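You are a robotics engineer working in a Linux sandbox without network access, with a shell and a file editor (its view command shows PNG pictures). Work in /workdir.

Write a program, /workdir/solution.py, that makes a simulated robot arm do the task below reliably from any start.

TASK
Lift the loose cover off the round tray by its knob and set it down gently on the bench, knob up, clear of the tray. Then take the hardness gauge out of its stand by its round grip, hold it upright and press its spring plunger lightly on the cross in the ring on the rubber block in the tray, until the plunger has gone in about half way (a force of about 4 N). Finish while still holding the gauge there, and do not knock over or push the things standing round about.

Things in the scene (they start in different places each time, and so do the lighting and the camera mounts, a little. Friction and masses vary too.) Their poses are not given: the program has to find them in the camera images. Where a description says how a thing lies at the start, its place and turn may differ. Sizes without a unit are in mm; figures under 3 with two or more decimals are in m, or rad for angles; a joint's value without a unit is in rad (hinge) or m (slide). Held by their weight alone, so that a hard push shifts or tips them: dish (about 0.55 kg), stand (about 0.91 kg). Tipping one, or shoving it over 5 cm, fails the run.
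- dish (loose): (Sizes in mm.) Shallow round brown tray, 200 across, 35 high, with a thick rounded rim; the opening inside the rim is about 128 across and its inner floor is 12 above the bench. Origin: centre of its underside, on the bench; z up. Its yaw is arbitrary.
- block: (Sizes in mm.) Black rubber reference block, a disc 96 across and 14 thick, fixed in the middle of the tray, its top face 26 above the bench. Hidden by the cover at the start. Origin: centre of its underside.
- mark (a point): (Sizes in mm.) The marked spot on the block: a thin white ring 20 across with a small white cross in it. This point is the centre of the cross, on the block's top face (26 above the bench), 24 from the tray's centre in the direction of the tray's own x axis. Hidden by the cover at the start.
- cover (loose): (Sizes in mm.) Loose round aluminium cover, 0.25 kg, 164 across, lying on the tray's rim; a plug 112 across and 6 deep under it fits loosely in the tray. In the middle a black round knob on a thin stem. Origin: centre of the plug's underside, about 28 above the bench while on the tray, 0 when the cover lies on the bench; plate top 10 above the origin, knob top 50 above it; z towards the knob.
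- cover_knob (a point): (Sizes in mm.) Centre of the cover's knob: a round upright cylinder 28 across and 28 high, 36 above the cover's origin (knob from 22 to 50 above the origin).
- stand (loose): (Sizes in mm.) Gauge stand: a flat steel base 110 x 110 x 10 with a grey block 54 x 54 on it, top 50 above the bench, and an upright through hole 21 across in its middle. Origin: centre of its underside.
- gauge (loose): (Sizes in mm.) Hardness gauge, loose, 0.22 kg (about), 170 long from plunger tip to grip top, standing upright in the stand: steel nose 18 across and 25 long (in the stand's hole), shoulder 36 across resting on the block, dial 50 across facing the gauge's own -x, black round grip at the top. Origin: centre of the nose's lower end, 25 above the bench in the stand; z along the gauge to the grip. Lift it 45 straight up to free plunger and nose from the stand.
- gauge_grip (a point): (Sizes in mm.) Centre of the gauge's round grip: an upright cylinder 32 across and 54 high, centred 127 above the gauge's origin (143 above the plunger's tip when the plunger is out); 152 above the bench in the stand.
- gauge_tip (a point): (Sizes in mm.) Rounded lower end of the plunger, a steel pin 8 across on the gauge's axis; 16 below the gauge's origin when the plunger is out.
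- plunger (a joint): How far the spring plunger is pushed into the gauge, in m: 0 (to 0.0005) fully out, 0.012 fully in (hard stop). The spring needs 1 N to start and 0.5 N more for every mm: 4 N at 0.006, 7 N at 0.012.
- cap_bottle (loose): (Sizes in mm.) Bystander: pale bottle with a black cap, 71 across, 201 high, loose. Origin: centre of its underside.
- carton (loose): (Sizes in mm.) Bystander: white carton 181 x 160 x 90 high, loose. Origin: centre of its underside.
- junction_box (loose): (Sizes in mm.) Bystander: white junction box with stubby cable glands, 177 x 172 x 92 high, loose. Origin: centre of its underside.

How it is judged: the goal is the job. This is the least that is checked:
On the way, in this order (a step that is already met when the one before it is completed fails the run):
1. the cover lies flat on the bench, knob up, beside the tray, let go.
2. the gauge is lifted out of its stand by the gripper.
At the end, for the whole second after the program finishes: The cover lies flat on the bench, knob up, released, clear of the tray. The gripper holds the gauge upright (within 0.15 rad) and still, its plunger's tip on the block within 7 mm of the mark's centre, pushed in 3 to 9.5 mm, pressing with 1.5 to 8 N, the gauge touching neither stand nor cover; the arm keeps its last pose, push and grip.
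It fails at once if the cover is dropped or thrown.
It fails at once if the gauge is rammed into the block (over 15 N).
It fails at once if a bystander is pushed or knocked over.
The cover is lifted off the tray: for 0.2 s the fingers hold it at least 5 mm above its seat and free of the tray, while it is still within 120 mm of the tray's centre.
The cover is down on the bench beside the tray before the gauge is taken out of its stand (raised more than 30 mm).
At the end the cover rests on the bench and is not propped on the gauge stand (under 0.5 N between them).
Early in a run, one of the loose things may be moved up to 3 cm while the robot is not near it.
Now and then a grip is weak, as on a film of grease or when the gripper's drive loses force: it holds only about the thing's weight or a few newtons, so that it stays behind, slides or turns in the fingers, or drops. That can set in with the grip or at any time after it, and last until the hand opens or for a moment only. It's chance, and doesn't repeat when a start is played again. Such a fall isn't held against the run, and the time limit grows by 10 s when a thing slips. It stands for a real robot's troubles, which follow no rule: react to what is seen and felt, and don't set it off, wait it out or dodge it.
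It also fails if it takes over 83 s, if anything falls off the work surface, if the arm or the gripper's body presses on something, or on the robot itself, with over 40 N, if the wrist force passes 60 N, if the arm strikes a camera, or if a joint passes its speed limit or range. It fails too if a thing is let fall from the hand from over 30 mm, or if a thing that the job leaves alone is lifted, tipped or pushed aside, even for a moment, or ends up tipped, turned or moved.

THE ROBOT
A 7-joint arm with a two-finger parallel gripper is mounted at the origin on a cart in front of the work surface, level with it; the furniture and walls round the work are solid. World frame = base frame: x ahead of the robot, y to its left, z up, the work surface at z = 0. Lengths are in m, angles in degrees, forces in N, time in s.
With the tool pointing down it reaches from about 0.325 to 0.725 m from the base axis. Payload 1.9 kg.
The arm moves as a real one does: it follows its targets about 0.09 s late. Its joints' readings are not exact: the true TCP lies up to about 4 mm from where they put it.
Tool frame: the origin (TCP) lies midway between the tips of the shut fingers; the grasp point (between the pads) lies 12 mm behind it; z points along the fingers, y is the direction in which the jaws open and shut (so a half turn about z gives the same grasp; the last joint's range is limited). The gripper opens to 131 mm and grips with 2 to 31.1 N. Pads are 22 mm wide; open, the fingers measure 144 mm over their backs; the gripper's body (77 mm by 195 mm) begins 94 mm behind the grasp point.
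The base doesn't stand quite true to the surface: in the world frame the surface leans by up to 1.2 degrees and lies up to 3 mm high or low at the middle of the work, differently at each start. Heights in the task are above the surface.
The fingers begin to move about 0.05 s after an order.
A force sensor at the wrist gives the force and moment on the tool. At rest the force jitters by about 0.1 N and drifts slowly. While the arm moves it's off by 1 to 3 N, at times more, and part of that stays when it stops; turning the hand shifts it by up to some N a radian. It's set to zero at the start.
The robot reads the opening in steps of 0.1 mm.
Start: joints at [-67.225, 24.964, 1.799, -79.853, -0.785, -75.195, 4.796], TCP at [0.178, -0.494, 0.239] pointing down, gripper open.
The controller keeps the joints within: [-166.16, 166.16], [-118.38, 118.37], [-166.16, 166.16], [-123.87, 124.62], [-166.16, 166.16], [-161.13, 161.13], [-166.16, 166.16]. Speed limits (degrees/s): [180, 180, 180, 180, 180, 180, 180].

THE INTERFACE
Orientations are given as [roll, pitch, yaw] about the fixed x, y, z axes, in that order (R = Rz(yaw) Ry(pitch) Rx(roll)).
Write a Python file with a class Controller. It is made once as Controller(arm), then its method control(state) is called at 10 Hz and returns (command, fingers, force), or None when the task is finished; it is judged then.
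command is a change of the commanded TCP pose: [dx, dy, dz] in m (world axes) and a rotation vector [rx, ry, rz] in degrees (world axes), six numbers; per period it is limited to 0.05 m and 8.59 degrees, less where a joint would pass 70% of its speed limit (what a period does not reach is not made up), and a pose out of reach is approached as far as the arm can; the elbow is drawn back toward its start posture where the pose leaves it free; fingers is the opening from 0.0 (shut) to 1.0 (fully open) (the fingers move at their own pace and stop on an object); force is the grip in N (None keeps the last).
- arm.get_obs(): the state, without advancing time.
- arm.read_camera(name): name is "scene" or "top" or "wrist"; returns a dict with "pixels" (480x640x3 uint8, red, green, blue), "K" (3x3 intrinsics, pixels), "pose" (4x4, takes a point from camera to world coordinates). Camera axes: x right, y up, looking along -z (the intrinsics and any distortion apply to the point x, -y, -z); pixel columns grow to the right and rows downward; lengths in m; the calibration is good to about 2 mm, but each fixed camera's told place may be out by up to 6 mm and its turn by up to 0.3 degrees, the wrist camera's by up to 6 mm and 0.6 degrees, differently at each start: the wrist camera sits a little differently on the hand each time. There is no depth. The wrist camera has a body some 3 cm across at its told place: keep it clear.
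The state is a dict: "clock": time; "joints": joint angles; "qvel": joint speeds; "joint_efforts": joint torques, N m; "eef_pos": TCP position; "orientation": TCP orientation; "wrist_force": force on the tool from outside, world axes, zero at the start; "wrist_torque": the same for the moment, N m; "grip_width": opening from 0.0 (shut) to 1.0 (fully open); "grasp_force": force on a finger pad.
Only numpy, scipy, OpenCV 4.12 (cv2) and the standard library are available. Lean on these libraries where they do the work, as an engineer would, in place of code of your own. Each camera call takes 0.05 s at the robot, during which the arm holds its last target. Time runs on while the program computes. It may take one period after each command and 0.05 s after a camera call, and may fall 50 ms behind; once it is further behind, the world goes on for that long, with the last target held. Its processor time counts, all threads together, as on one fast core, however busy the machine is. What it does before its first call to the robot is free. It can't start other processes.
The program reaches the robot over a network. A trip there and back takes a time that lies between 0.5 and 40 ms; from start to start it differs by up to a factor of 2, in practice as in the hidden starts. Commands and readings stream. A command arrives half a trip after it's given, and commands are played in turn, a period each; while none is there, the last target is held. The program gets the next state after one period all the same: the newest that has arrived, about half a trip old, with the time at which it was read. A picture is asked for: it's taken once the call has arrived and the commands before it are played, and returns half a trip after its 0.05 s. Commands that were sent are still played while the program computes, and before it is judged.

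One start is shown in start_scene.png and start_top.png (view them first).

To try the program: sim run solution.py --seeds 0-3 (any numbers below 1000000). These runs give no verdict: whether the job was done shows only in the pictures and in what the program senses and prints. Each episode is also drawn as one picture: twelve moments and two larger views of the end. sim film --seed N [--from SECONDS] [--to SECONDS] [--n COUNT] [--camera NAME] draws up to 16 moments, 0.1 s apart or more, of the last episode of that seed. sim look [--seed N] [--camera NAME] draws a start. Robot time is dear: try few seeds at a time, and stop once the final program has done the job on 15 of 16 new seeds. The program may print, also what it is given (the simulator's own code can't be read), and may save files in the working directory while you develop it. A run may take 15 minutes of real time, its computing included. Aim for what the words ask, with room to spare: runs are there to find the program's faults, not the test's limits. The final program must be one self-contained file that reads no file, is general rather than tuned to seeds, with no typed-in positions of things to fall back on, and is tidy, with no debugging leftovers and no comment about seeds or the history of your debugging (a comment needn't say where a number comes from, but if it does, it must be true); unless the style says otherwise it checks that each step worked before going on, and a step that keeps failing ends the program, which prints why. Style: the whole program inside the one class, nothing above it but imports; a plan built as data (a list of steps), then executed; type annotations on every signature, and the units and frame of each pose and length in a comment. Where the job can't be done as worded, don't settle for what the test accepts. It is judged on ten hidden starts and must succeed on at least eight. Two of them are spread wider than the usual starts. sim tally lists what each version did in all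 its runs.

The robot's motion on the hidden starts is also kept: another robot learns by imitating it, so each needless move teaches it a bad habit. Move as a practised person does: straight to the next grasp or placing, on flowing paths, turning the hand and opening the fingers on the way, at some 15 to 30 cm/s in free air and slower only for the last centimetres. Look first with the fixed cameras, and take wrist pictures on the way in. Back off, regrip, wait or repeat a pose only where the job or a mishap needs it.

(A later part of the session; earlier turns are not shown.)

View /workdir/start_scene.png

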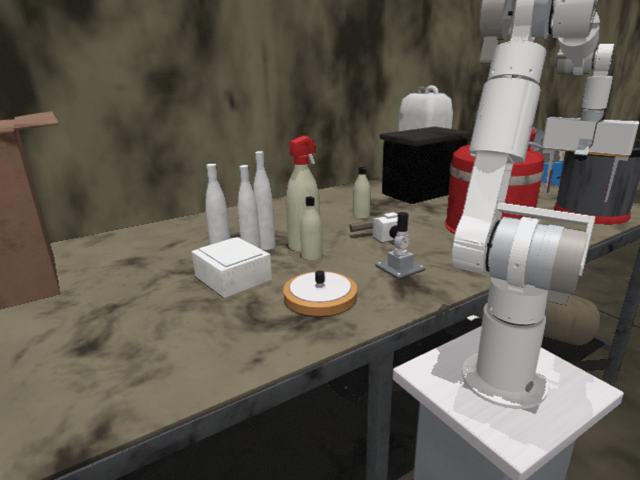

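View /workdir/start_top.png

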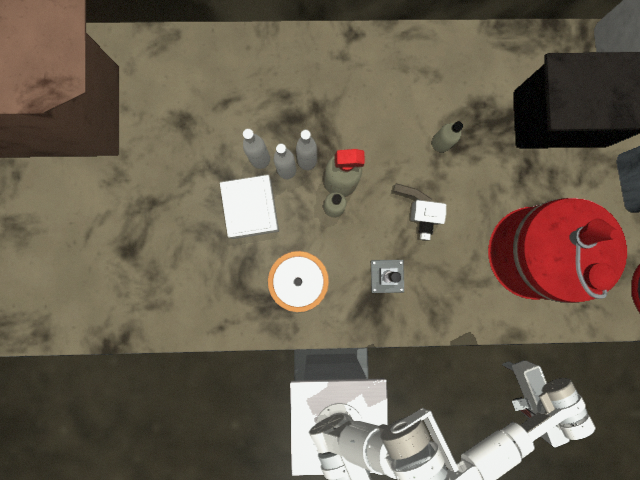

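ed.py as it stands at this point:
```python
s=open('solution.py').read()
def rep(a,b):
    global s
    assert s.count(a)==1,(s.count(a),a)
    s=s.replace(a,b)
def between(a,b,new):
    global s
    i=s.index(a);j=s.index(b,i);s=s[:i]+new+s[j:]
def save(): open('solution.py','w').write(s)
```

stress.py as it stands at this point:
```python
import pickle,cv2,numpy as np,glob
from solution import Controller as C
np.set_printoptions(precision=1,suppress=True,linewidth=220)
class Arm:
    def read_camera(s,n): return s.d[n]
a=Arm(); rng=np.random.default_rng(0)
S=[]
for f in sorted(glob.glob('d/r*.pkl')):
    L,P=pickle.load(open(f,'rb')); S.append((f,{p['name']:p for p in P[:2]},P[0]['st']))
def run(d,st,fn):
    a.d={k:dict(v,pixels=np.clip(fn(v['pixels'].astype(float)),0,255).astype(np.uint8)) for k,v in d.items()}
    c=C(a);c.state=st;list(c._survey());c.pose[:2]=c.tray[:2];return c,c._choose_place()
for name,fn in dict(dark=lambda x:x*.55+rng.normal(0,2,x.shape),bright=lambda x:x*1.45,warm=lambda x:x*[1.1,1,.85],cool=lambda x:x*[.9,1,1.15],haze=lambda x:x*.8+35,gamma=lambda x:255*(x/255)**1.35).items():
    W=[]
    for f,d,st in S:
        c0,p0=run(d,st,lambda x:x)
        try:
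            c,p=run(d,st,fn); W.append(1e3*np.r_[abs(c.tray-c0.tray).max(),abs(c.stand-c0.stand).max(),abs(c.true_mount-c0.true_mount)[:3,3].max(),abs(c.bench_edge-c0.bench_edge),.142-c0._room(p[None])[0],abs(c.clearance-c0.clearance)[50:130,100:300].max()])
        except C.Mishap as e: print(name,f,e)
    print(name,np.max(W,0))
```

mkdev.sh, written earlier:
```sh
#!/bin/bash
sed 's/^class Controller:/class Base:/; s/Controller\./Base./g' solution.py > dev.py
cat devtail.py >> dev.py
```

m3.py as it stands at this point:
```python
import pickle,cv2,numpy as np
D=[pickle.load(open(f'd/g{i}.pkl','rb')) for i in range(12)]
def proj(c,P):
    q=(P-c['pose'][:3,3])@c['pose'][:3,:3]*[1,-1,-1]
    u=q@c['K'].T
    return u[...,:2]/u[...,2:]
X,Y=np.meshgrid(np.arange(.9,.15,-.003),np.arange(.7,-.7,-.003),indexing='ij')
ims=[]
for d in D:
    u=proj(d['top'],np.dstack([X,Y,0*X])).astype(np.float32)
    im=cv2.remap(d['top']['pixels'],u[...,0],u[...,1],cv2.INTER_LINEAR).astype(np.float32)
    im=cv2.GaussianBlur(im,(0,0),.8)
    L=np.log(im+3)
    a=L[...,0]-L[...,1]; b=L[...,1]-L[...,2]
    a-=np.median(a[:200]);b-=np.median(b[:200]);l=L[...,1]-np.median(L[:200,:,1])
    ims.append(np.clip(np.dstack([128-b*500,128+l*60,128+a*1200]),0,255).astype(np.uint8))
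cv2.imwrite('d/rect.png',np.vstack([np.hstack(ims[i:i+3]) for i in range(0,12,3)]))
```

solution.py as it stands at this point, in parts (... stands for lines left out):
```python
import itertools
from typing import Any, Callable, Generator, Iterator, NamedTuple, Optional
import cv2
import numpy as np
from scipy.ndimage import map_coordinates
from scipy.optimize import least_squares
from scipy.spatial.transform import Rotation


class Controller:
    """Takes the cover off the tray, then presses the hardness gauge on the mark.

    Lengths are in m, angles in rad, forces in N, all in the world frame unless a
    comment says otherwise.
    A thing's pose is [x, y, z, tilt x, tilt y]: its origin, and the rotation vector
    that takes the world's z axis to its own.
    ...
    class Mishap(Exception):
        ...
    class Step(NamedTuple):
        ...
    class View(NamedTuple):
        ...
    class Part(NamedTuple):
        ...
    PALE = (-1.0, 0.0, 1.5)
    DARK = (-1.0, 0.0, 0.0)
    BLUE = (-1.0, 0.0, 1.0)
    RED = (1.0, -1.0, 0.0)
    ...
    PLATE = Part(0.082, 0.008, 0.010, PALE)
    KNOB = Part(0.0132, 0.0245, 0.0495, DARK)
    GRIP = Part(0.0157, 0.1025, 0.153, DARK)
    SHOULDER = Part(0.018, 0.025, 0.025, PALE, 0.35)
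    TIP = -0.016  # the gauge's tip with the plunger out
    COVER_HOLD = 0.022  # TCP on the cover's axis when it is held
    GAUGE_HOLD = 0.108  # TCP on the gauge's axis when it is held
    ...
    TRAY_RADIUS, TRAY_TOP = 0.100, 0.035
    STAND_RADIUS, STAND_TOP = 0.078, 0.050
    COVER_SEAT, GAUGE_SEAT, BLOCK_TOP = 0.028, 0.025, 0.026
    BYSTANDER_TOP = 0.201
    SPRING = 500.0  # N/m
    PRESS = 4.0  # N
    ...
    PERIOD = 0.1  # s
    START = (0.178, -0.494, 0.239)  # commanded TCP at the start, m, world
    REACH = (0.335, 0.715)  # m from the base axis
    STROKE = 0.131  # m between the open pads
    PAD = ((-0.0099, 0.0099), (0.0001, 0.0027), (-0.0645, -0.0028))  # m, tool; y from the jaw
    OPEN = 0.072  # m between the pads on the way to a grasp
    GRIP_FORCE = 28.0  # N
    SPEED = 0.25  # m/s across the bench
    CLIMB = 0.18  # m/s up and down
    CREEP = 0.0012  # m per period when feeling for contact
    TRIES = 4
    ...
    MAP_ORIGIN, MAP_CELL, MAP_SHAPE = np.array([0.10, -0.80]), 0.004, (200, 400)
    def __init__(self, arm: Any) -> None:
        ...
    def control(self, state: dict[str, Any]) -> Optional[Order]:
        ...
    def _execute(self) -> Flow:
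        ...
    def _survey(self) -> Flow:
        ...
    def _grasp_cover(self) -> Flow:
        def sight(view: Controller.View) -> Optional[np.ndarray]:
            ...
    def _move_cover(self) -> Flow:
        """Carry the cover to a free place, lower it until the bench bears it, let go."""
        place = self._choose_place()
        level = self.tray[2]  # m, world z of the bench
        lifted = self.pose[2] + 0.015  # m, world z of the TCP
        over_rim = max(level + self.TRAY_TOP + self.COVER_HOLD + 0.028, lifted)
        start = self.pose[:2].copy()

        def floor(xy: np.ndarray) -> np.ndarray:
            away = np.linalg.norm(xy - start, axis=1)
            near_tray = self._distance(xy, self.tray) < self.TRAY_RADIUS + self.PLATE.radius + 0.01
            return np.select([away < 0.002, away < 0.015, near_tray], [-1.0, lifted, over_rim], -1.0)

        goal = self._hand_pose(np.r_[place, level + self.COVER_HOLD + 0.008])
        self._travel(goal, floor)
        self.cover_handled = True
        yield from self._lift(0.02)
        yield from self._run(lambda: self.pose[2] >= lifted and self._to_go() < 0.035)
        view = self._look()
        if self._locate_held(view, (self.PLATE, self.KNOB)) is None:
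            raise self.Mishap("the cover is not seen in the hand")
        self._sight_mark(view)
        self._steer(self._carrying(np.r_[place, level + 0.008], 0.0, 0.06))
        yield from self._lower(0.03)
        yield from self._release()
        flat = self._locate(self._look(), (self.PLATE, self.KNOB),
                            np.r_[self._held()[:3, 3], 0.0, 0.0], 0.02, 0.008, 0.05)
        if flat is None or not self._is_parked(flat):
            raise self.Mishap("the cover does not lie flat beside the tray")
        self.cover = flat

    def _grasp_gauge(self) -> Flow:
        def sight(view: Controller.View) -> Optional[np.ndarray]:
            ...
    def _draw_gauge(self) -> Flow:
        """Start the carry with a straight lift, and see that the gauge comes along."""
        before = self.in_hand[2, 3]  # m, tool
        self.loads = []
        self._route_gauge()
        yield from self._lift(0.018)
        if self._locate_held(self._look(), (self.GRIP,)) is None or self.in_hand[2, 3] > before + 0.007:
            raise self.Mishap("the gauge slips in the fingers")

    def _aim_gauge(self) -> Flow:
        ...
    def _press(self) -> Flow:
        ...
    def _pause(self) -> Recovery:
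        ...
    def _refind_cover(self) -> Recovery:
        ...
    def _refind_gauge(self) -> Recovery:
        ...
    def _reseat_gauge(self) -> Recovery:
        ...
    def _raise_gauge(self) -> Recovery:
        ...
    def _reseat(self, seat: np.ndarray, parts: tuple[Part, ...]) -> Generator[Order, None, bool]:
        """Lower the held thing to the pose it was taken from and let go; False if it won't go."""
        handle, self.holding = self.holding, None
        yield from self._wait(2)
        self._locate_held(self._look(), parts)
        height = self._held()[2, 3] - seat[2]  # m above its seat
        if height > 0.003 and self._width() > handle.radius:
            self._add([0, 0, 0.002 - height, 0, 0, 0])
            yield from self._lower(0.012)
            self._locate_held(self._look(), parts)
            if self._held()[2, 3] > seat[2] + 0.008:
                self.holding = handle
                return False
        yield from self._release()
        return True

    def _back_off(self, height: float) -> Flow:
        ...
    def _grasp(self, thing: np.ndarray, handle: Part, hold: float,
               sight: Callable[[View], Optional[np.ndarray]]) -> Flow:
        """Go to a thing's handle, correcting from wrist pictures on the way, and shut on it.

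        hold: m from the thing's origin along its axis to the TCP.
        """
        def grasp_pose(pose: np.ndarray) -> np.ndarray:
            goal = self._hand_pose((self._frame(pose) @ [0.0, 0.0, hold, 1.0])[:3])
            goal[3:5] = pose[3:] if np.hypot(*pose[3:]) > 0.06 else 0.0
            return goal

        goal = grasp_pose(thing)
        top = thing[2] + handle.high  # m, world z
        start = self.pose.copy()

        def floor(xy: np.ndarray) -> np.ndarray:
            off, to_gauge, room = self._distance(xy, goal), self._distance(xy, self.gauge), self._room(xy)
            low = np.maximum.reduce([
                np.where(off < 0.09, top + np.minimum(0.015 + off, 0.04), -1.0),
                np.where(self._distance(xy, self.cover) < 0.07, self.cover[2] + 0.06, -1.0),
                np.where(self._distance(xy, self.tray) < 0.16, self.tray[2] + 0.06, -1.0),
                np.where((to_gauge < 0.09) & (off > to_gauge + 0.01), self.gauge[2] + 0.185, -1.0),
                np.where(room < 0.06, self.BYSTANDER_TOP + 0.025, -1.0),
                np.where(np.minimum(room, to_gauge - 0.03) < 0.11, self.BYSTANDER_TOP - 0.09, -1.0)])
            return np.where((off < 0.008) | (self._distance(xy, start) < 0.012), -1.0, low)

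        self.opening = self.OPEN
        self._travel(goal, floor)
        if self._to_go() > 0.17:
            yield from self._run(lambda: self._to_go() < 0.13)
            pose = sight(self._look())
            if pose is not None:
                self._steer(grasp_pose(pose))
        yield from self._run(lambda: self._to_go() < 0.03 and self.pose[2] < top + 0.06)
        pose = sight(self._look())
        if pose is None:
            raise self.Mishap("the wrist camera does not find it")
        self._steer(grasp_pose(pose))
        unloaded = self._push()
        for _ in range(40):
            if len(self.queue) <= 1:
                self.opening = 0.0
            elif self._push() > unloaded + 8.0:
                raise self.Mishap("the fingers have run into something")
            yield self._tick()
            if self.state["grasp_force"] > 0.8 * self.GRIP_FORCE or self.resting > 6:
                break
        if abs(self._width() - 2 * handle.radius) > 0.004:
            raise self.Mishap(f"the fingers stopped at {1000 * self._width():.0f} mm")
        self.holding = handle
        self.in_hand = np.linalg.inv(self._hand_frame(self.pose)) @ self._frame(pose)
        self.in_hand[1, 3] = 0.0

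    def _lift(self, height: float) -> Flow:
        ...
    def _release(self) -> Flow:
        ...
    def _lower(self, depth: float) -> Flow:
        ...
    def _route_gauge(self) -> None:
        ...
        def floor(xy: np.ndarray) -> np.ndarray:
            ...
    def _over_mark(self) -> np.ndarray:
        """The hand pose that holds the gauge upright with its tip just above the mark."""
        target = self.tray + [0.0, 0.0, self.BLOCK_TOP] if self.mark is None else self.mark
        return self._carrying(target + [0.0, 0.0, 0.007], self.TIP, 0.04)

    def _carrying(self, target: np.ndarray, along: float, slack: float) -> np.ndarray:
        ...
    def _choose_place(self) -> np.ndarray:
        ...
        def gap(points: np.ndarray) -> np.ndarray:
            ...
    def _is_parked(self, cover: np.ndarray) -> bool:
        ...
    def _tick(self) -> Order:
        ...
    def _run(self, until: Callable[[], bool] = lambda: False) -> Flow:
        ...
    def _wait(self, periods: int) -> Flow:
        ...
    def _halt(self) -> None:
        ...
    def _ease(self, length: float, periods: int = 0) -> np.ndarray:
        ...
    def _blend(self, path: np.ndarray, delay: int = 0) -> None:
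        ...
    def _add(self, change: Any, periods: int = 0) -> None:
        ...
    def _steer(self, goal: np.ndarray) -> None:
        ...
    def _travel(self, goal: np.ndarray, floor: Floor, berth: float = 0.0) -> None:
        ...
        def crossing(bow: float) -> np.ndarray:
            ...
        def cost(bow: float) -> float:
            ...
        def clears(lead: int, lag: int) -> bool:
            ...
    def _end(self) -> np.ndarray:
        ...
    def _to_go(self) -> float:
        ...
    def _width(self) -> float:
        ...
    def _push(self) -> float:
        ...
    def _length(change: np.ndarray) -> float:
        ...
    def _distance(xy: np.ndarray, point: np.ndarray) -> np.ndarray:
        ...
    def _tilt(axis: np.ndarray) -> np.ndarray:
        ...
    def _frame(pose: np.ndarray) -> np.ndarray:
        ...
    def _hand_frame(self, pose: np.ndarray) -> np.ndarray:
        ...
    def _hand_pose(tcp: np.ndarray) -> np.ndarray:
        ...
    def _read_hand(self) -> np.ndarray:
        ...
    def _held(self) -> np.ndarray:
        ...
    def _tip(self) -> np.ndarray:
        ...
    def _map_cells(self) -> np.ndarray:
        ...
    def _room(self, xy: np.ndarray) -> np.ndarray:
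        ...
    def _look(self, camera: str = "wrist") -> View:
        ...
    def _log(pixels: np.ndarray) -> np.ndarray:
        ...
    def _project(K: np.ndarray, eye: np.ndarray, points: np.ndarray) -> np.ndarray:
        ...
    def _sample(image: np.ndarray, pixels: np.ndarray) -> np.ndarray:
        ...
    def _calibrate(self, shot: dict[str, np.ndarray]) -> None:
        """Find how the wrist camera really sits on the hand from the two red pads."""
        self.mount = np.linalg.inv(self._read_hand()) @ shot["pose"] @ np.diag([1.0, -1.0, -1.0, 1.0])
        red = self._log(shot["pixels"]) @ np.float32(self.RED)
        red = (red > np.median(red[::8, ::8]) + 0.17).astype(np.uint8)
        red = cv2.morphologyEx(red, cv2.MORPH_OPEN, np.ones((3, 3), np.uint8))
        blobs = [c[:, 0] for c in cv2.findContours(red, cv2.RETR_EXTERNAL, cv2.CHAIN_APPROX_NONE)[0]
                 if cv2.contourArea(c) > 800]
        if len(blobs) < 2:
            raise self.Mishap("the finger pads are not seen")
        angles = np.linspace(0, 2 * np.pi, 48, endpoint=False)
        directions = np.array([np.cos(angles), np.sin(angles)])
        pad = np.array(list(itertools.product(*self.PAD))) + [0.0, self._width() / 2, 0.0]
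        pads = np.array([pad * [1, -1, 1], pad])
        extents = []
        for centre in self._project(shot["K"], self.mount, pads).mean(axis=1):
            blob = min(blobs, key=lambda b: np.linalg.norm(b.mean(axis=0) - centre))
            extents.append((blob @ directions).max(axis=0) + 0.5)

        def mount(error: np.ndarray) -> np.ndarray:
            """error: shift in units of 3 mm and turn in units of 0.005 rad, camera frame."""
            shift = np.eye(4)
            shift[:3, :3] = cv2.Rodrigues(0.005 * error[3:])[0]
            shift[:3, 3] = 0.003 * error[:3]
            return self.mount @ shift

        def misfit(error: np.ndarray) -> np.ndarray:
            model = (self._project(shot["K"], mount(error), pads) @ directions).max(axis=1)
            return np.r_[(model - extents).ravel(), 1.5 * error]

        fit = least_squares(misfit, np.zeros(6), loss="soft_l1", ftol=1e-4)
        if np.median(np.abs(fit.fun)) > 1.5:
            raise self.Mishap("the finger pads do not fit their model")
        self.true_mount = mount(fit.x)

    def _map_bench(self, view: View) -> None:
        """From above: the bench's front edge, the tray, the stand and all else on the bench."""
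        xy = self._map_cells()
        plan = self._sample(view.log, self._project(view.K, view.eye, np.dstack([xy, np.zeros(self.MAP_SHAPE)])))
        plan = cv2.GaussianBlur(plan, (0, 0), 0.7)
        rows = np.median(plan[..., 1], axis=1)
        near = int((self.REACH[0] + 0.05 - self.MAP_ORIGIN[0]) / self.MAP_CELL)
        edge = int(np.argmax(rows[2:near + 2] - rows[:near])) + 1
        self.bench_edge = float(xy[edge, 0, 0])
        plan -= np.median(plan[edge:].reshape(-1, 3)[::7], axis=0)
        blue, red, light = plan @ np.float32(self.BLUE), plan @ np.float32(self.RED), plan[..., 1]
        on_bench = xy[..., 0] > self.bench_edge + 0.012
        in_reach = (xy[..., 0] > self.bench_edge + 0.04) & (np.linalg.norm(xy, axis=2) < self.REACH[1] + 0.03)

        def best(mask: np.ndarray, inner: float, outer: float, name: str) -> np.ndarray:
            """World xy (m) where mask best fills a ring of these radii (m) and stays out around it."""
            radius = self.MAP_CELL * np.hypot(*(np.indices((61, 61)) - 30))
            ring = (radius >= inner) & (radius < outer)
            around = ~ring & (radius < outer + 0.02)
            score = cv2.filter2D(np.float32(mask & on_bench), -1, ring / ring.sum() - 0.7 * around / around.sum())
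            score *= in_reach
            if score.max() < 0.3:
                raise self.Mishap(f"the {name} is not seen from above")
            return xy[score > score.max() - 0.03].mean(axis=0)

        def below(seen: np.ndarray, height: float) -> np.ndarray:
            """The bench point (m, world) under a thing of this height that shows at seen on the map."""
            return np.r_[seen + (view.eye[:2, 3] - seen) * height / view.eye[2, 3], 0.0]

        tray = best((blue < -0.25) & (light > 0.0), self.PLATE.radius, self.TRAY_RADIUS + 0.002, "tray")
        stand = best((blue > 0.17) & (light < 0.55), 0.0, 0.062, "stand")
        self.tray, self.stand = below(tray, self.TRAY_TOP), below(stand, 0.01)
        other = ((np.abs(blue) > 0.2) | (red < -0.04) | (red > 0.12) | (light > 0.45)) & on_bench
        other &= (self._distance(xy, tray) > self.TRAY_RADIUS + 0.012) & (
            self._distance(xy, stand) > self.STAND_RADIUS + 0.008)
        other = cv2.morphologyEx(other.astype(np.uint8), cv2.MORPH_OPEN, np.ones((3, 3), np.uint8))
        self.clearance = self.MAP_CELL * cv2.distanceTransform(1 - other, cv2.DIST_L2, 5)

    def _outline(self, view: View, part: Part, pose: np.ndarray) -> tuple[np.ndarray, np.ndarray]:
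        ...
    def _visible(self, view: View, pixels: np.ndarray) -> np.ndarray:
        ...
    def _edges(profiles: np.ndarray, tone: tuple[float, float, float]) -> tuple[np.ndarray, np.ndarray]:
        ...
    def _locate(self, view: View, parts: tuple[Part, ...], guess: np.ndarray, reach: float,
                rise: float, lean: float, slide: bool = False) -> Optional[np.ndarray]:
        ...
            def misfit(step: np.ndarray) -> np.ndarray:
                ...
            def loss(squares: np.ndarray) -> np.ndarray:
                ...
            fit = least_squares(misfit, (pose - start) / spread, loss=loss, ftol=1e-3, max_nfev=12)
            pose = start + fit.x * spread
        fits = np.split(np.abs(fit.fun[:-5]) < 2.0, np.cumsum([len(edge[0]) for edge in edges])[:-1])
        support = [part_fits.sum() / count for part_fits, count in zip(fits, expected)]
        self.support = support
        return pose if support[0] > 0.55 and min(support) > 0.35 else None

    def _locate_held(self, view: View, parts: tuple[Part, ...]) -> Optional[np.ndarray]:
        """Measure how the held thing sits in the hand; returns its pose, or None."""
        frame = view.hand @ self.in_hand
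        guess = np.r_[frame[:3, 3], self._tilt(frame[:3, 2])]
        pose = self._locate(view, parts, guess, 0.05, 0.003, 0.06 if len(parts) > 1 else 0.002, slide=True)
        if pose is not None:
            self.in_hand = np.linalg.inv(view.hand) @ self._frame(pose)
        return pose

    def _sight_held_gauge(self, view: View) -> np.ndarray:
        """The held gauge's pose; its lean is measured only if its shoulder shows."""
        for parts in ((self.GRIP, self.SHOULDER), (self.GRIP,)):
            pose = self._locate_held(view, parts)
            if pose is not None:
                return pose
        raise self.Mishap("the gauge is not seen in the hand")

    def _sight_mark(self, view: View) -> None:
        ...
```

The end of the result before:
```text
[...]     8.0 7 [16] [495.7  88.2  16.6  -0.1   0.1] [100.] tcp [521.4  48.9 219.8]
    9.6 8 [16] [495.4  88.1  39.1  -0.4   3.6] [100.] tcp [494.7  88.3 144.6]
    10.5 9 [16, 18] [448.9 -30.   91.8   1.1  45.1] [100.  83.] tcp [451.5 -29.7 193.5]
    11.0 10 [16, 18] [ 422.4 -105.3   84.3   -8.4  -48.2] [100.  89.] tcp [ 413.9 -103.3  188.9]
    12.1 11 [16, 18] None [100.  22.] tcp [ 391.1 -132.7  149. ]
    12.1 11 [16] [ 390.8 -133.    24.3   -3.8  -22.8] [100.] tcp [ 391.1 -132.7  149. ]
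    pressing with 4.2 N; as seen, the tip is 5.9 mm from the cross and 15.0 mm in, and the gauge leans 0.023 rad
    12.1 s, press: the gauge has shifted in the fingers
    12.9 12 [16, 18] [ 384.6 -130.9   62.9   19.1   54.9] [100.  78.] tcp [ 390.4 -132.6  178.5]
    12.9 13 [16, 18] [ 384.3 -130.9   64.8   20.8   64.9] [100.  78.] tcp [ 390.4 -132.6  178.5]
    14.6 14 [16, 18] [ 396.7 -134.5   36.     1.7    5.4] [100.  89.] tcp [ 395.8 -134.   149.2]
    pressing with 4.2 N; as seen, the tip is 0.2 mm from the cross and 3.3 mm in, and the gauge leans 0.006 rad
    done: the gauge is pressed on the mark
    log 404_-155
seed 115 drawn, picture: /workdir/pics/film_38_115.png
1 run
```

```bash
cd /workdir; python3 - <<'E'
from ed import *
import ed
rep("self._lift(0.018)","self._lift(0.03)")
between("        if self._to_go() > 0.17:\n","        unloaded = self._push()",'''        pose = None
        for distance in (0.13, 0.04):  # m still to go; a second look only if the first shows nothing
            if pose is None and self._to_go() > distance + 0.01:
                yield from self._run(lambda: self._to_go() < distance)
                pose = sight(self._look())
                if pose is not None:
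                    self._steer(grasp_pose(pose))
        yield from self._run(lambda: self._to_go() < 0.003 and self.pose[2] < top + 0.05
                             or self.pose[2] < top + 0.005 and self._to_go() < 0.01)
        pose = sight(self._look())
        if pose is None:
            raise self.Mishap("the wrist camera does not find it")
        self._steer(grasp_pose(pose))
''')
rep("self.TIP, 0.04)","self.TIP, 0.07)")
rep('''parts: tuple[Part, ...]) -> Optional[np.ndarray]:
        """Measure how the held thing sits in the hand; returns its pose, or None."""''','''parts: tuple[Part, ...], lean: float) -> Optional[np.ndarray]:
        """Measure how the held thing sits in the hand; returns its pose, or None.

        lean: how far (rad) it may have turned in the fingers.
        """''')
rep("0.003, 0.06 if len(parts) > 1 else 0.002, slide=True)","0.003, lean, slide=True)")
rep("self._locate_held(view, (self.PLATE, self.KNOB))","self._locate_held(view, (self.PLATE, self.KNOB), 0.15)")
rep("self._locate_held(self._look(), (self.GRIP,)) is None or self.in_hand[2, 3] > before + 0.007:","(self._locate_held(self._look(), (self.GRIP,), 0.002) is None\n                or self.in_hand[2, 3] > before + 0.007):")
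ed.s=ed.s.replace("self._locate_held(self._look(), parts)","self._locate_held(self._look(), parts, 0.002)")
rep('''        for parts in ((self.GRIP, self.SHOULDER), (self.GRIP,)):
            pose = self._locate_held(view, parts)
''','''        both = (self.GRIP, self.SHOULDER)
        for parts, lean in ((both, 0.06), (both, 0.15), ((self.GRIP,), 0.002)):
            pose = self._locate_held(view, parts, lean)
''')
between('''        red = self._log(shot["pixels"]) @''','''        blobs = [c''','''        pad = np.array(list(itertools.product(*self.PAD))) + [0.0, self._width() / 2, 0.0]
        pads = np.array([pad * [1, -1, 1], pad])
        told = self._project(shot["K"], self.mount, pads)
        left, top, width, height = cv2.boundingRect(told.reshape(-1, 2).astype(np.float32))
        red = self._log(shot["pixels"]) @ np.float32(self.RED)
        behind, on_pad = np.percentile(red[top:top + height, left:left + width], [50, 96])
        red = (red > 0.6 * behind + 0.4 * on_pad).astype(np.uint8)
        red = cv2.morphologyEx(red, cv2.MORPH_OPEN, np.ones((3, 3), np.uint8))
''')
rep('''        pad = np.array(list(itertools.product(*self.PAD))) + [0.0, self._width() / 2, 0.0]
        pads = np.array([pad * [1, -1, 1], pad])
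        extents = []
        for centre in self._project(shot["K"], self.mount, pads).mean(axis=1):''','''        extents = []
        for centre in told.mean(axis=1):''')
between("        other = ((np.abs(blue)","        other &= ",'''        coloured = ((blue > 0.2) | (red < -0.04)) & (light > -0.35)  # stains and shadows are darker
        other = (coloured | (red > 0.3) | (light > 0.45)) & on_bench
''')
save()
E
python3 stress.py
cat > off5.py <<'E'
exec(open('stress.py').read().split('for name')[0])
ims=[]
for j,(f,d,st) in enumerate(S[:28]):
    c,p=run(d,st,[lambda x:x,lambda x:x*.55+rng.normal(0,2,x.shape),lambda x:x,lambda x:x*.8+35][j%4])
    v=c._look('top'); xy=c._map_cells(); im=c._sample(a.d['top']['pixels'],c._project(v.K,v.eye,np.dstack([xy,0*xy[...,0]])))[...,::-1].copy()
    im[c.clearance==0]=im[c.clearance==0]//2+np.uint8([120,0,120])
    for q,r in((c.tray,.1),(c.stand,.078),(p,.082)): cv2.circle(im,tuple(((q[:2]-c.MAP_ORIGIN)/.004).round().astype(int)[::-1].tolist()),int(r/.004),(0,255,0),1)
    ims.append(im[::-1,::-1])
cv2.imwrite('d/rect.png',cv2.resize(np.vstack([np.hstack(ims[i:i+4]) for i in range(0,24,4)]),None,fx=1.25,fy=1.25))
E
python3 off5.py
```

View /workdir/d/rect.png

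```text
dark d/r428_-251.pkl there is no free place for the cover
dark [  2.    1.2   0.6   0.    9.3 402.3]
bright [2.  1.  0.8 0.  7.6 8. ]
warm [  0.    1.2   0.1   0.    7.6 204.8]
cool [ 0.   0.9  0.1  0.  31.7 49.6]
haze [ 2.   2.   0.3  4.  11.8 52.7]
gamma d/r428_-251.pkl there is no free place for the cover
gamma d/r483_-140.pkl there is no free place for the cover
gamma [  2.    2.    0.2   0.    7.6 388.8]
```

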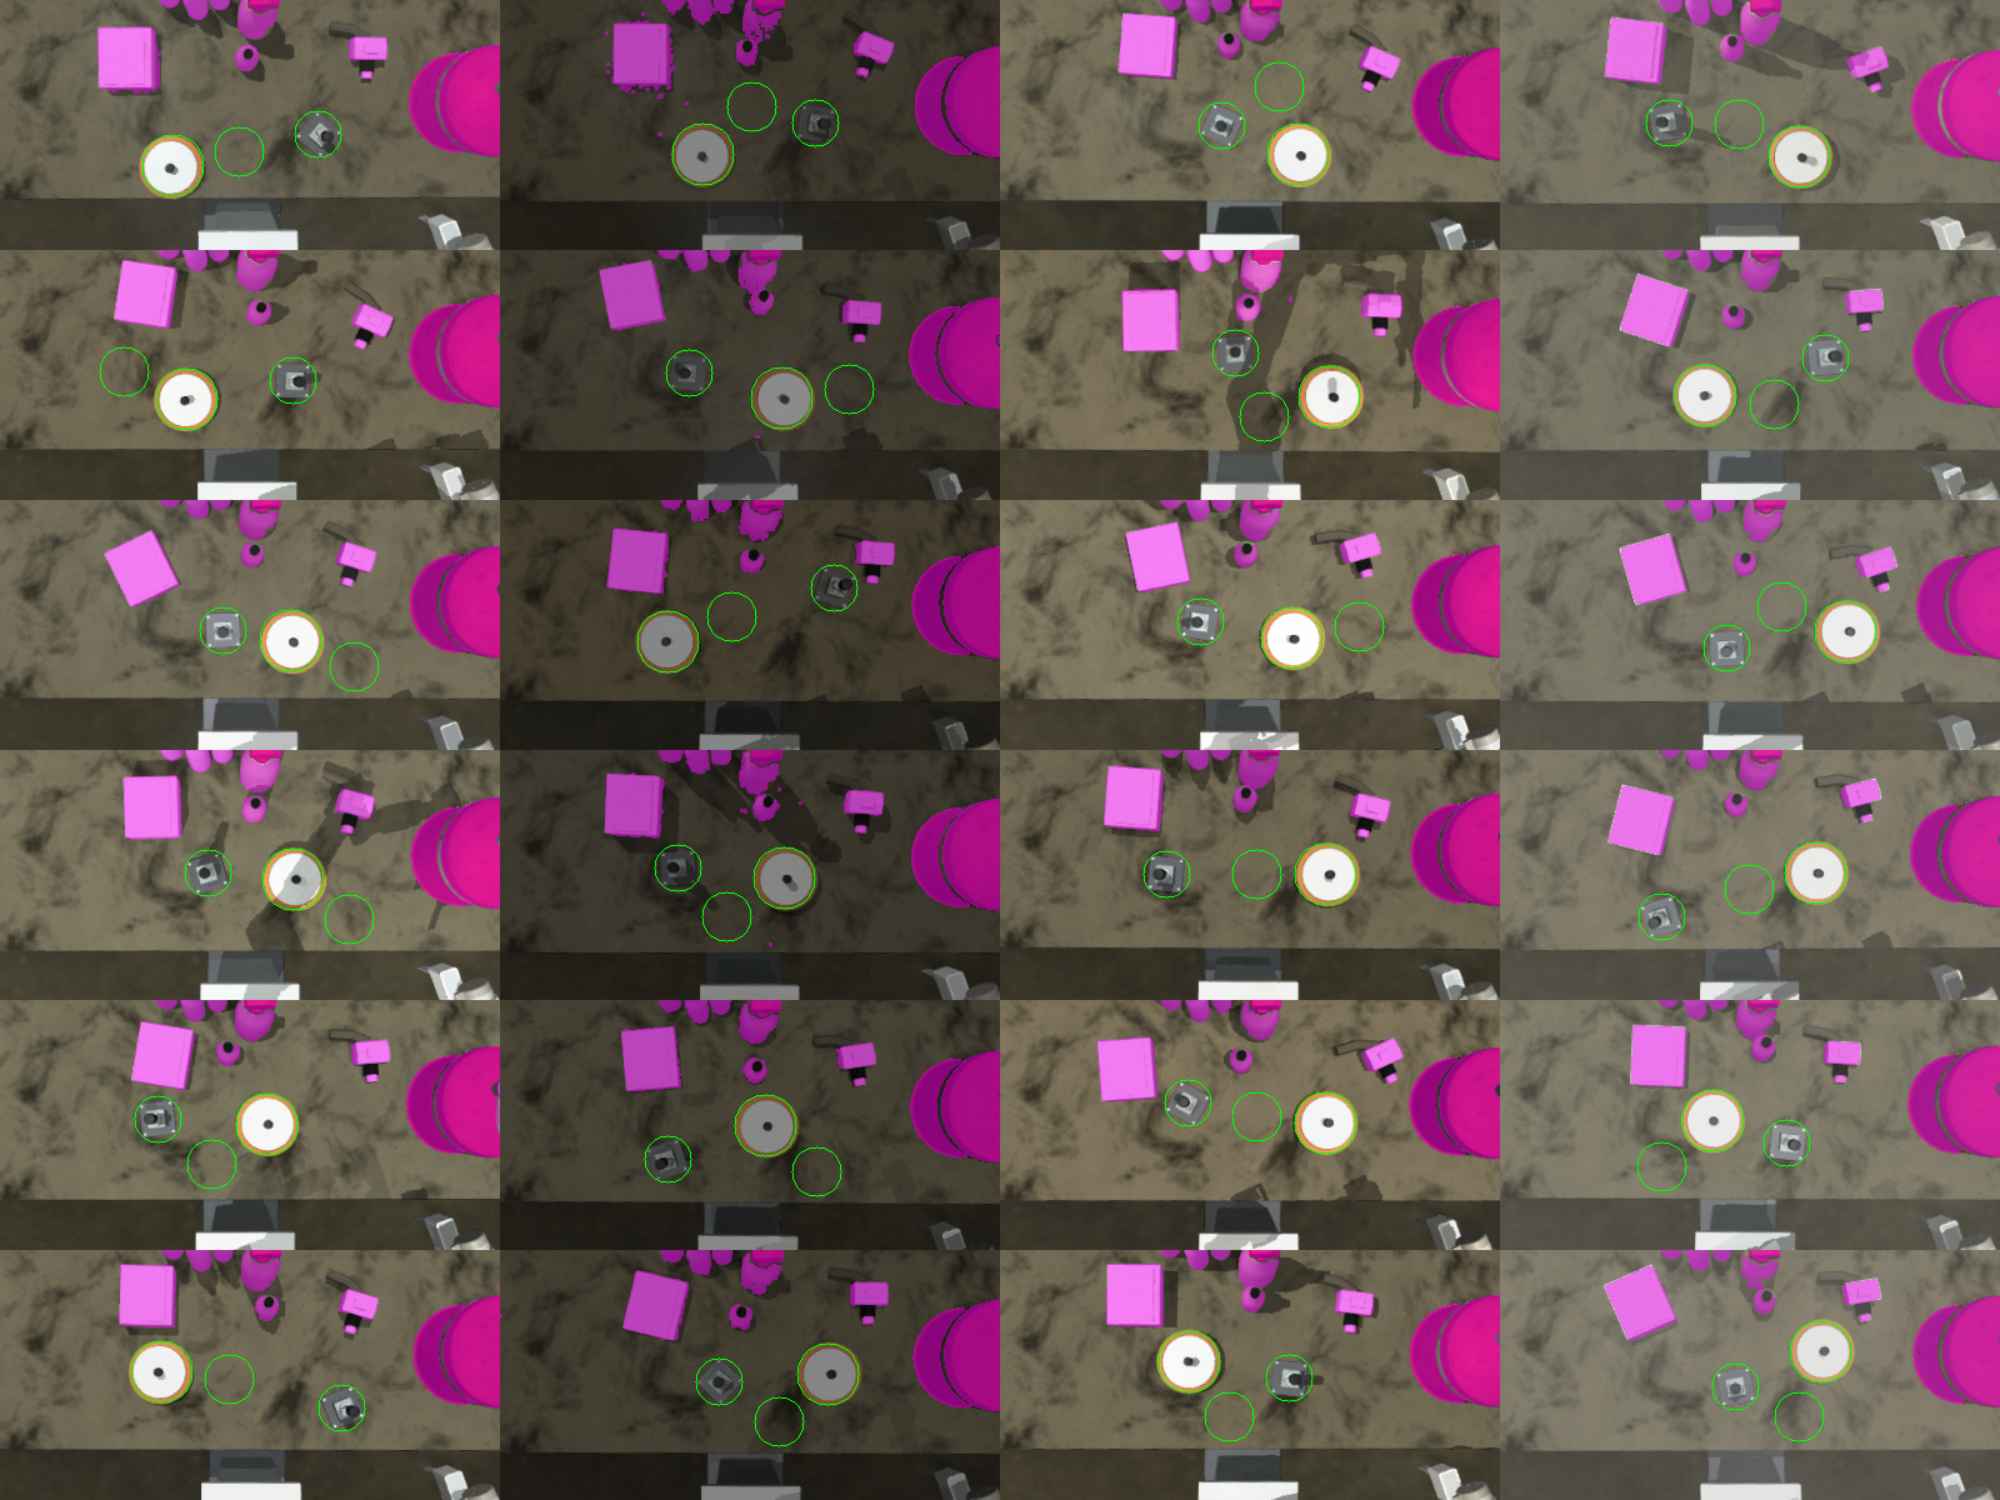

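```bash
cd /workdir; python3 - <<'E'
from ed import *
rep('''        coloured = ((blue > 0.2) | (red < -0.04)) & (light > -0.35)  # stains and shadows are darker
        other = (coloured | (red > 0.3) | (light > 0.45)) & on_bench
''','''        green = red < -0.04 + 0.12 * np.minimum(light, 0)  # shadows may be a little green too
        grey = (blue > 0.2) & (light > -0.35)
        other = (green | grey | (red > 0.3) | (light > 0.45)) & on_bench
''')
rep("cv2.MORPH_OPEN, np.ones((3, 3), np.uint8))\n        self.clearance","cv2.MORPH_OPEN,\n                                 cv2.getStructuringElement(cv2.MORPH_ELLIPSE, (5, 5)))\n        self.clearance")
rep('''best((blue < -0.25) & (light > 0.0), self.PLATE.radius, self.TRAY_RADIUS + 0.002, "tray")''','''best((blue < -0.25) & (red < 0.7), self.PLATE.radius, self.TRAY_RADIUS + 0.002, "tray")''')
save()
E
python3 stress.py; python3 off5.py
cat > reach.py <<'E'
exec(open('/workdir/solution.py').read().replace('class Controller:','class B:').replace('Controller.','B.'))
class Controller(B):
    def _execute(s):
        np.set_printoptions(precision=1,suppress=True)
        s.pose=np.r_[s.START,0,0,np.radians(s.state['orientation'][2])]
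        for p in([.38,-.1,.24],[.38,.3,.24],[.42,.56,.225],[.44,.58,.225],[.455,.6,.225],[.43,.57,.13],[.31,.1,.23],[.31,.1,.06]):
            s._add(s._hand_pose(np.array(p))-s.pose); yield from s._run(); yield from s._wait(2)
            print(np.hypot(*p[:2]).round(3),p[2],(s.state['eef_pos']-p)*1e3,s.state['orientation'],s.state['joints']); yield from s._wait(2)
E
sim run reach.py --seeds 5
./mkdev.sh
for t in "drop 0.012:116" "drop 0.035:117" "grease 0.003:113" "cstay 0.004:118"; do echo "${t%:*}" > fault; echo "== $t"; sim run dev.py --seeds ${t#*:}; done; rm fault
```

View /workdir/d/rect.png

```text
dark [ 2.   1.2  0.6  0.  11.8 19.2]
bright [ 2.   1.   0.8  0.  11.8  4. ]
warm [ 0.   1.2  0.1  0.  11.8  4. ]
cool [ 1.3  0.9  0.1  0.  11.8  5.6]
haze [ 2.   2.   0.3  4.  11.8 24. ]
gamma d/r483_-140.pkl there is no free place for the cover
gamma [2.  2.  0.2 0.  8.4 8. ]
seed 5: ran (15.81 s)
  peaks (forces smoothed over 0.04 s; joint_speed as a share of its limit): {'wrist_N': 2.04, 'joint_speed': 0.7}
  printed:
    0.393 0.24 [-0.7 -0.4 -0.5] [180.   -0.  -14.9] [ -21.1    5.7   13.2 -105.5   -1.4  -69.     7.5]
    0.484 0.24 [ 0.1 -0.6 -0.5] [180.    0.   38.2] [ 25.6  16.   22.4 -92.6  -6.4 -72.6  11. ]
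    0.7 0.225 [-0.1 -0.  -3.2] [-180.     0.2   53.1] [ 47.6  49.9  26.2 -38.2 -19.8 -94.9  10.4]
    0.728 0.225 [ 0.   0.1 -0.7] [180.    0.   52.7] [  51.1   59.2   28.9  -17.2  -25.6 -105.5    6.9]
    0.753 0.225 [ -5.7 -13.2 -11.7] [-179.8    1.2   52.4] [  40.8   62.6   83.3  -20.   -73.5 -114.5   10.3]
    0.714 0.13 [-2.8  0.1 -1.3] [-180.     1.4   52.9] [ 35.5  54.6  51.8 -51.8 -39.3 -89.2  20.8]
    0.326 0.23 [-2.2  1.6  0. ] [-179.8    1.2   17.7] [  25.3    0.8   -0.6 -112.5    0.3  -67.9    6.8]
    0.326 0.06 [-1.7  1.6 -0.6] [-179.9    1.3   17.8] [  37.5   22.   -15.5 -123.5   10.   -37.    -2.8]
seed 5 drawn, picture: /workdir/pics/film_39_5.png
1 run
== drop 0.012:116
seed 116: ran (20.24 s)
  peaks (forces smoothed over 0.04 s; joint_speed as a share of its limit): {'wrist_N': 5.07, 'joint_speed': 0.19}
  printed:
    3.2 2 [82, 13] [542.2 258.6  25.6  15.6  -1.1] [100. 100.] tcp [479.9 132.4 202.5]
    3.9 3 [82, 13] [543.  256.4  24.7   0.8   7.4] [100. 100.] tcp [538.4 252.6  95. ]
    5.8 s, move cover: it has slipped out of the fingers
    7.1 4 [82, 13] [536.8 216.8  29.7 -95.1  11.8] [100. 100.] tcp [527.2 129.1 136.7]
    7.6 5 [82, 13] [537.6 217.7  30.5 -88.6  16.6] [100.  79.] tcp [533.3 179.3 128.2]
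    7.9 6 [82, 13] [ 537.2  217.2   29.3 -116.    21.1] [98. 92.] tcp [537.9 211.5  99.8]
    10.0 7 [82, 13] [520.8  78.8  63.4 -15.8  -6.4] [100. 100.] tcp [521.4  79.4  84.5]
    11.4 8 [82, 13] [516.5  39.9  -1.5   0.4   0.8] [100. 100.] tcp [517.   39.9  19. ]
    12.8 9 [16] [ 452.5 -229.7   11.8   -0.1   -0. ] [100.] tcp [488.6 -78.7 191.7]
    13.5 10 [16] [ 456.8 -219.5   15.8    0.    -0.1] [100.] tcp [ 454.3 -222.7  200. ]
    14.8 11 [16] [ 456.2 -219.6   44.4    1.6    2.3] [100.] tcp [ 455.8 -219.   145.8]
    16.7 12 [16, 18] [495.8 121.9  94.6   1.1  38. ] [100.  89.] tcp [498.3 121.6 193.2]
    17.3 13 [16, 18] [516.6 242.6  78.8  -0.6   8. ] [100.  89.] tcp [516.5 242.6 179.7]
    18.9 14 [16, 18] [517.5 263.2  33.6  -1.1   5.3] [100.  89.] tcp [517.1 263.3 134.7]
    pressing with 4.0 N; as seen, the tip is 0.3 mm from the cross and 5.2 mm in, and the gauge leans 0.005 rad
    done: the gauge is pressed on the mark
    log 542_256
seed 116 drawn, picture: /workdir/pics/film_40_116.png
1 run
== drop 0.035:117
seed 117: ran (18.32 s)
  peaks (forces smoothed over 0.04 s; joint_speed as a share of its limit): {'wrist_N': 4.87, 'joint_speed': 0.17}
  printed:
    1.6 2 [82, 13] [ 543.7 -279.9   19.3   21.8   -5.7] [100. 100.] tcp [ 417.3 -350.2  201.5]
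    2.2 3 [82, 13] [ 544.1 -281.5   19.2   28.9   -3.4] [100. 100.] tcp [ 537.2 -282.5   87.7]
    4.2 s, move cover: it has slipped out of the fingers
    5.5 4 [82, 13] [ 532.4 -211.9   27.8   38.2   19. ] [100. 100.] tcp [ 513.2 -129.4  131.1]
    6.1 5 [82, 13] [ 532.1 -211.6   28.    40.    21.4] [100. 100.] tcp [ 524.5 -175.7  129. ]
    6.4 6 [82, 13] [ 531.8 -211.4   27.9   41.4   21.5] [100. 100.] tcp [ 532.7 -205.8  110.9]
    8.4 7 [82, 13] [ 507.6 -101.1   36.7   -4.1   10.2] [100. 100.] tcp [ 508.8 -101.1   78.5]
    9.5 8 [82, 13] [500.7 -64.1  -4.    9.8  12.8] [100. 100.] tcp [501.9 -63.6  37.5]
    10.8 9 [16] [503.  203.4  21.3   0.   -0. ] [100.] tcp [502.6  64.5 191.7]
    11.5 10 [16] [504.9 200.5  22.2   0.1   0.1] [100.] tcp [503.  196.7 208.5]
    12.9 11 [16] [504.1 200.3  43.8  -0.6   3.7] [100.] tcp [504.  200.4 150.2]
    14.8 12 [16, 18] [ 512.  -139.6   96.4   11.    42.1] [100.  53.] tcp [ 515.  -140.3  199.2]
    15.3 13 [16, 18] [ 522.1 -255.5   83.7   20.3    8.9] [100.  94.] tcp [ 522.1 -257.2  188.5]
    16.9 14 [16, 18] [ 520.9 -277.    27.8   23.3    6.4] [100.  89.] tcp [ 520.7 -279.2  132.9]
    pressing with 3.9 N; as seen, the tip is 0.5 mm from the cross and 5.2 mm in, and the gauge leans 0.024 rad
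    done: the gauge is pressed on the mark
    log 544_-281
seed 117 drawn, picture: /workdir/pics/film_41_117.png
1 run
== grease 0.003:113
seed 113: ran (16.46 s)
  peaks (forces smoothed over 0.04 s; joint_speed as a share of its limit): {'wrist_N': 4.82, 'joint_speed': 0.19}
  printed:
    1.7 2 [82, 13] [ 436.  -136.3   25.    16.    -5.2] [100. 100.] tcp [ 364.4 -241.8  202.7]
    2.4 3 [82, 13] [ 436.8 -138.    25.7   15.3   -3.8] [100. 100.] tcp [ 433.1 -141.9   95.9]
    4.6 4 [82, 13] [ 467.9 -309.    61.2   12.2   -3.8] [100. 100.] tcp [ 468.  -309.3   83. ]
    6.3 5 [82, 13] [ 476.1 -352.8   -3.4    6.6   14.7] [100. 100.] tcp [ 476.3 -352.9   18.5]
    8.1 6 [16] [470.7  79.4  22.1  -0.    0.1] [100.] tcp [479.6 -56.9 224.2]
    8.7 7 [16] [472.   77.2  20.7   0.    0.1] [100.] tcp [472.   72.3 212. ]
    10.1 8 [16] [471.   77.   22.6   0.3   0.1] [100.] tcp [472.4  77.3 150.1]
    10.1 s, draw gauge: the gauge slips in the fingers
    10.4 9 [16] [470.9  77.1  21.5   0.8  -0.4] [100.] tcp [472.1  77.2 167.7]
    10.7 10 [16] [470.9  77.1  21.8   0.1   0.2] [100.] tcp [472.   77.2 168.2]
    12.2 11 [16] [470.7  76.8  44.4   0.1   2.7] [100.] tcp [470.3  77.1 150.3]
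    12.9 12 [16, 18] [450.2   6.9  95.    6.3  26.8] [100.  79.] tcp [451.7   6.4 198.8]
    13.5 13 [16, 18] [ 423.5 -101.1   91.7    9.5   18.5] [100.  89.] tcp [ 424.2 -101.7  195.5]
    15.1 14 [16, 18] [ 412.3 -136.4   33.4   14.2   14.5] [100.  94.] tcp [ 412.8 -137.4  137.7]
    pressing with 4.5 N; as seen, the tip is 0.8 mm from the cross and 6.3 mm in, and the gauge leans 0.020 rad
    done: the gauge is pressed on the mark
    log 436_-137
seed 113 drawn, picture: /workdir/pics/film_42_113.png
1 run
== cstay 0.004:118
seed 118: ran (16.43 s)
  peaks (forces smoothed over 0.04 s; joint_speed as a share of its limit): {'wrist_N': 6.58, 'joint_speed': 0.2}
  printed:
    1.6 2 [82, 13] [ 466.4 -206.    19.1    5.4   12. ] [100. 100.] tcp [ 370.1 -302.5  202.9]
    2.2 3 [82, 13] [ 466.7 -208.7   19.8    1.2   24. ] [100. 100.] tcp [ 463.1 -210.8   89.9]
    3.4 s, move cover: the grip has gone weak
    3.6 4 [82, 13] [ 466.  -208.7   19.6    0.5   23.7] [100. 100.] tcp [ 467.6 -208.9   63.8]
    3.9 5 [82, 13] [ 465.8 -208.6   20.1    3.6   37.5] [100. 100.] tcp [ 467.1 -208.5   63.3]
    6.4 6 [82, 13] [417.3 -41.7  58.4  -5.3  32. ] [100. 100.] tcp [417.4 -41.3  79.6]
    7.7 7 [82, 13] [405.5   0.   -4.8   8.1   9.3] [100. 100.] tcp [404.8   0.6  16.9]
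    9.0 8 [16] [500.9 203.4  19.4   0.1   0. ] [98.] tcp [443.9  86.1 191. ]
    9.7 9 [16] [501.2 200.9  18.8   0.1   0.1] [100.] tcp [497.2 196.6 205.6]
    11.1 10 [16] [500.7 200.7  40.6  -0.7   3.5] [100.] tcp [500.3 200.8 146.8]
    12.8 11 [16, 18] [474.7 -94.3  93.2   4.5  33.5] [100.  89.] tcp [476.6 -94.1 196.2]
    13.4 12 [16, 18] [ 468.7 -210.8   81.2   10.7    7.8] [100.  94.] tcp [ 468.5 -211.2  186. ]
    15.0 13 [16, 18] [ 464.7 -232.7   26.4   11.6    7.8] [100. 100.] tcp [ 464.7 -233.3  131.5]
    pressing with 4.4 N; as seen, the tip is 0.1 mm from the cross and 7.4 mm in, and the gauge leans 0.014 rad
    done: the gauge is pressed on the mark
    log 466_-208
seed 118 drawn, picture: /workdir/pics/film_43_118.png
1 run
```

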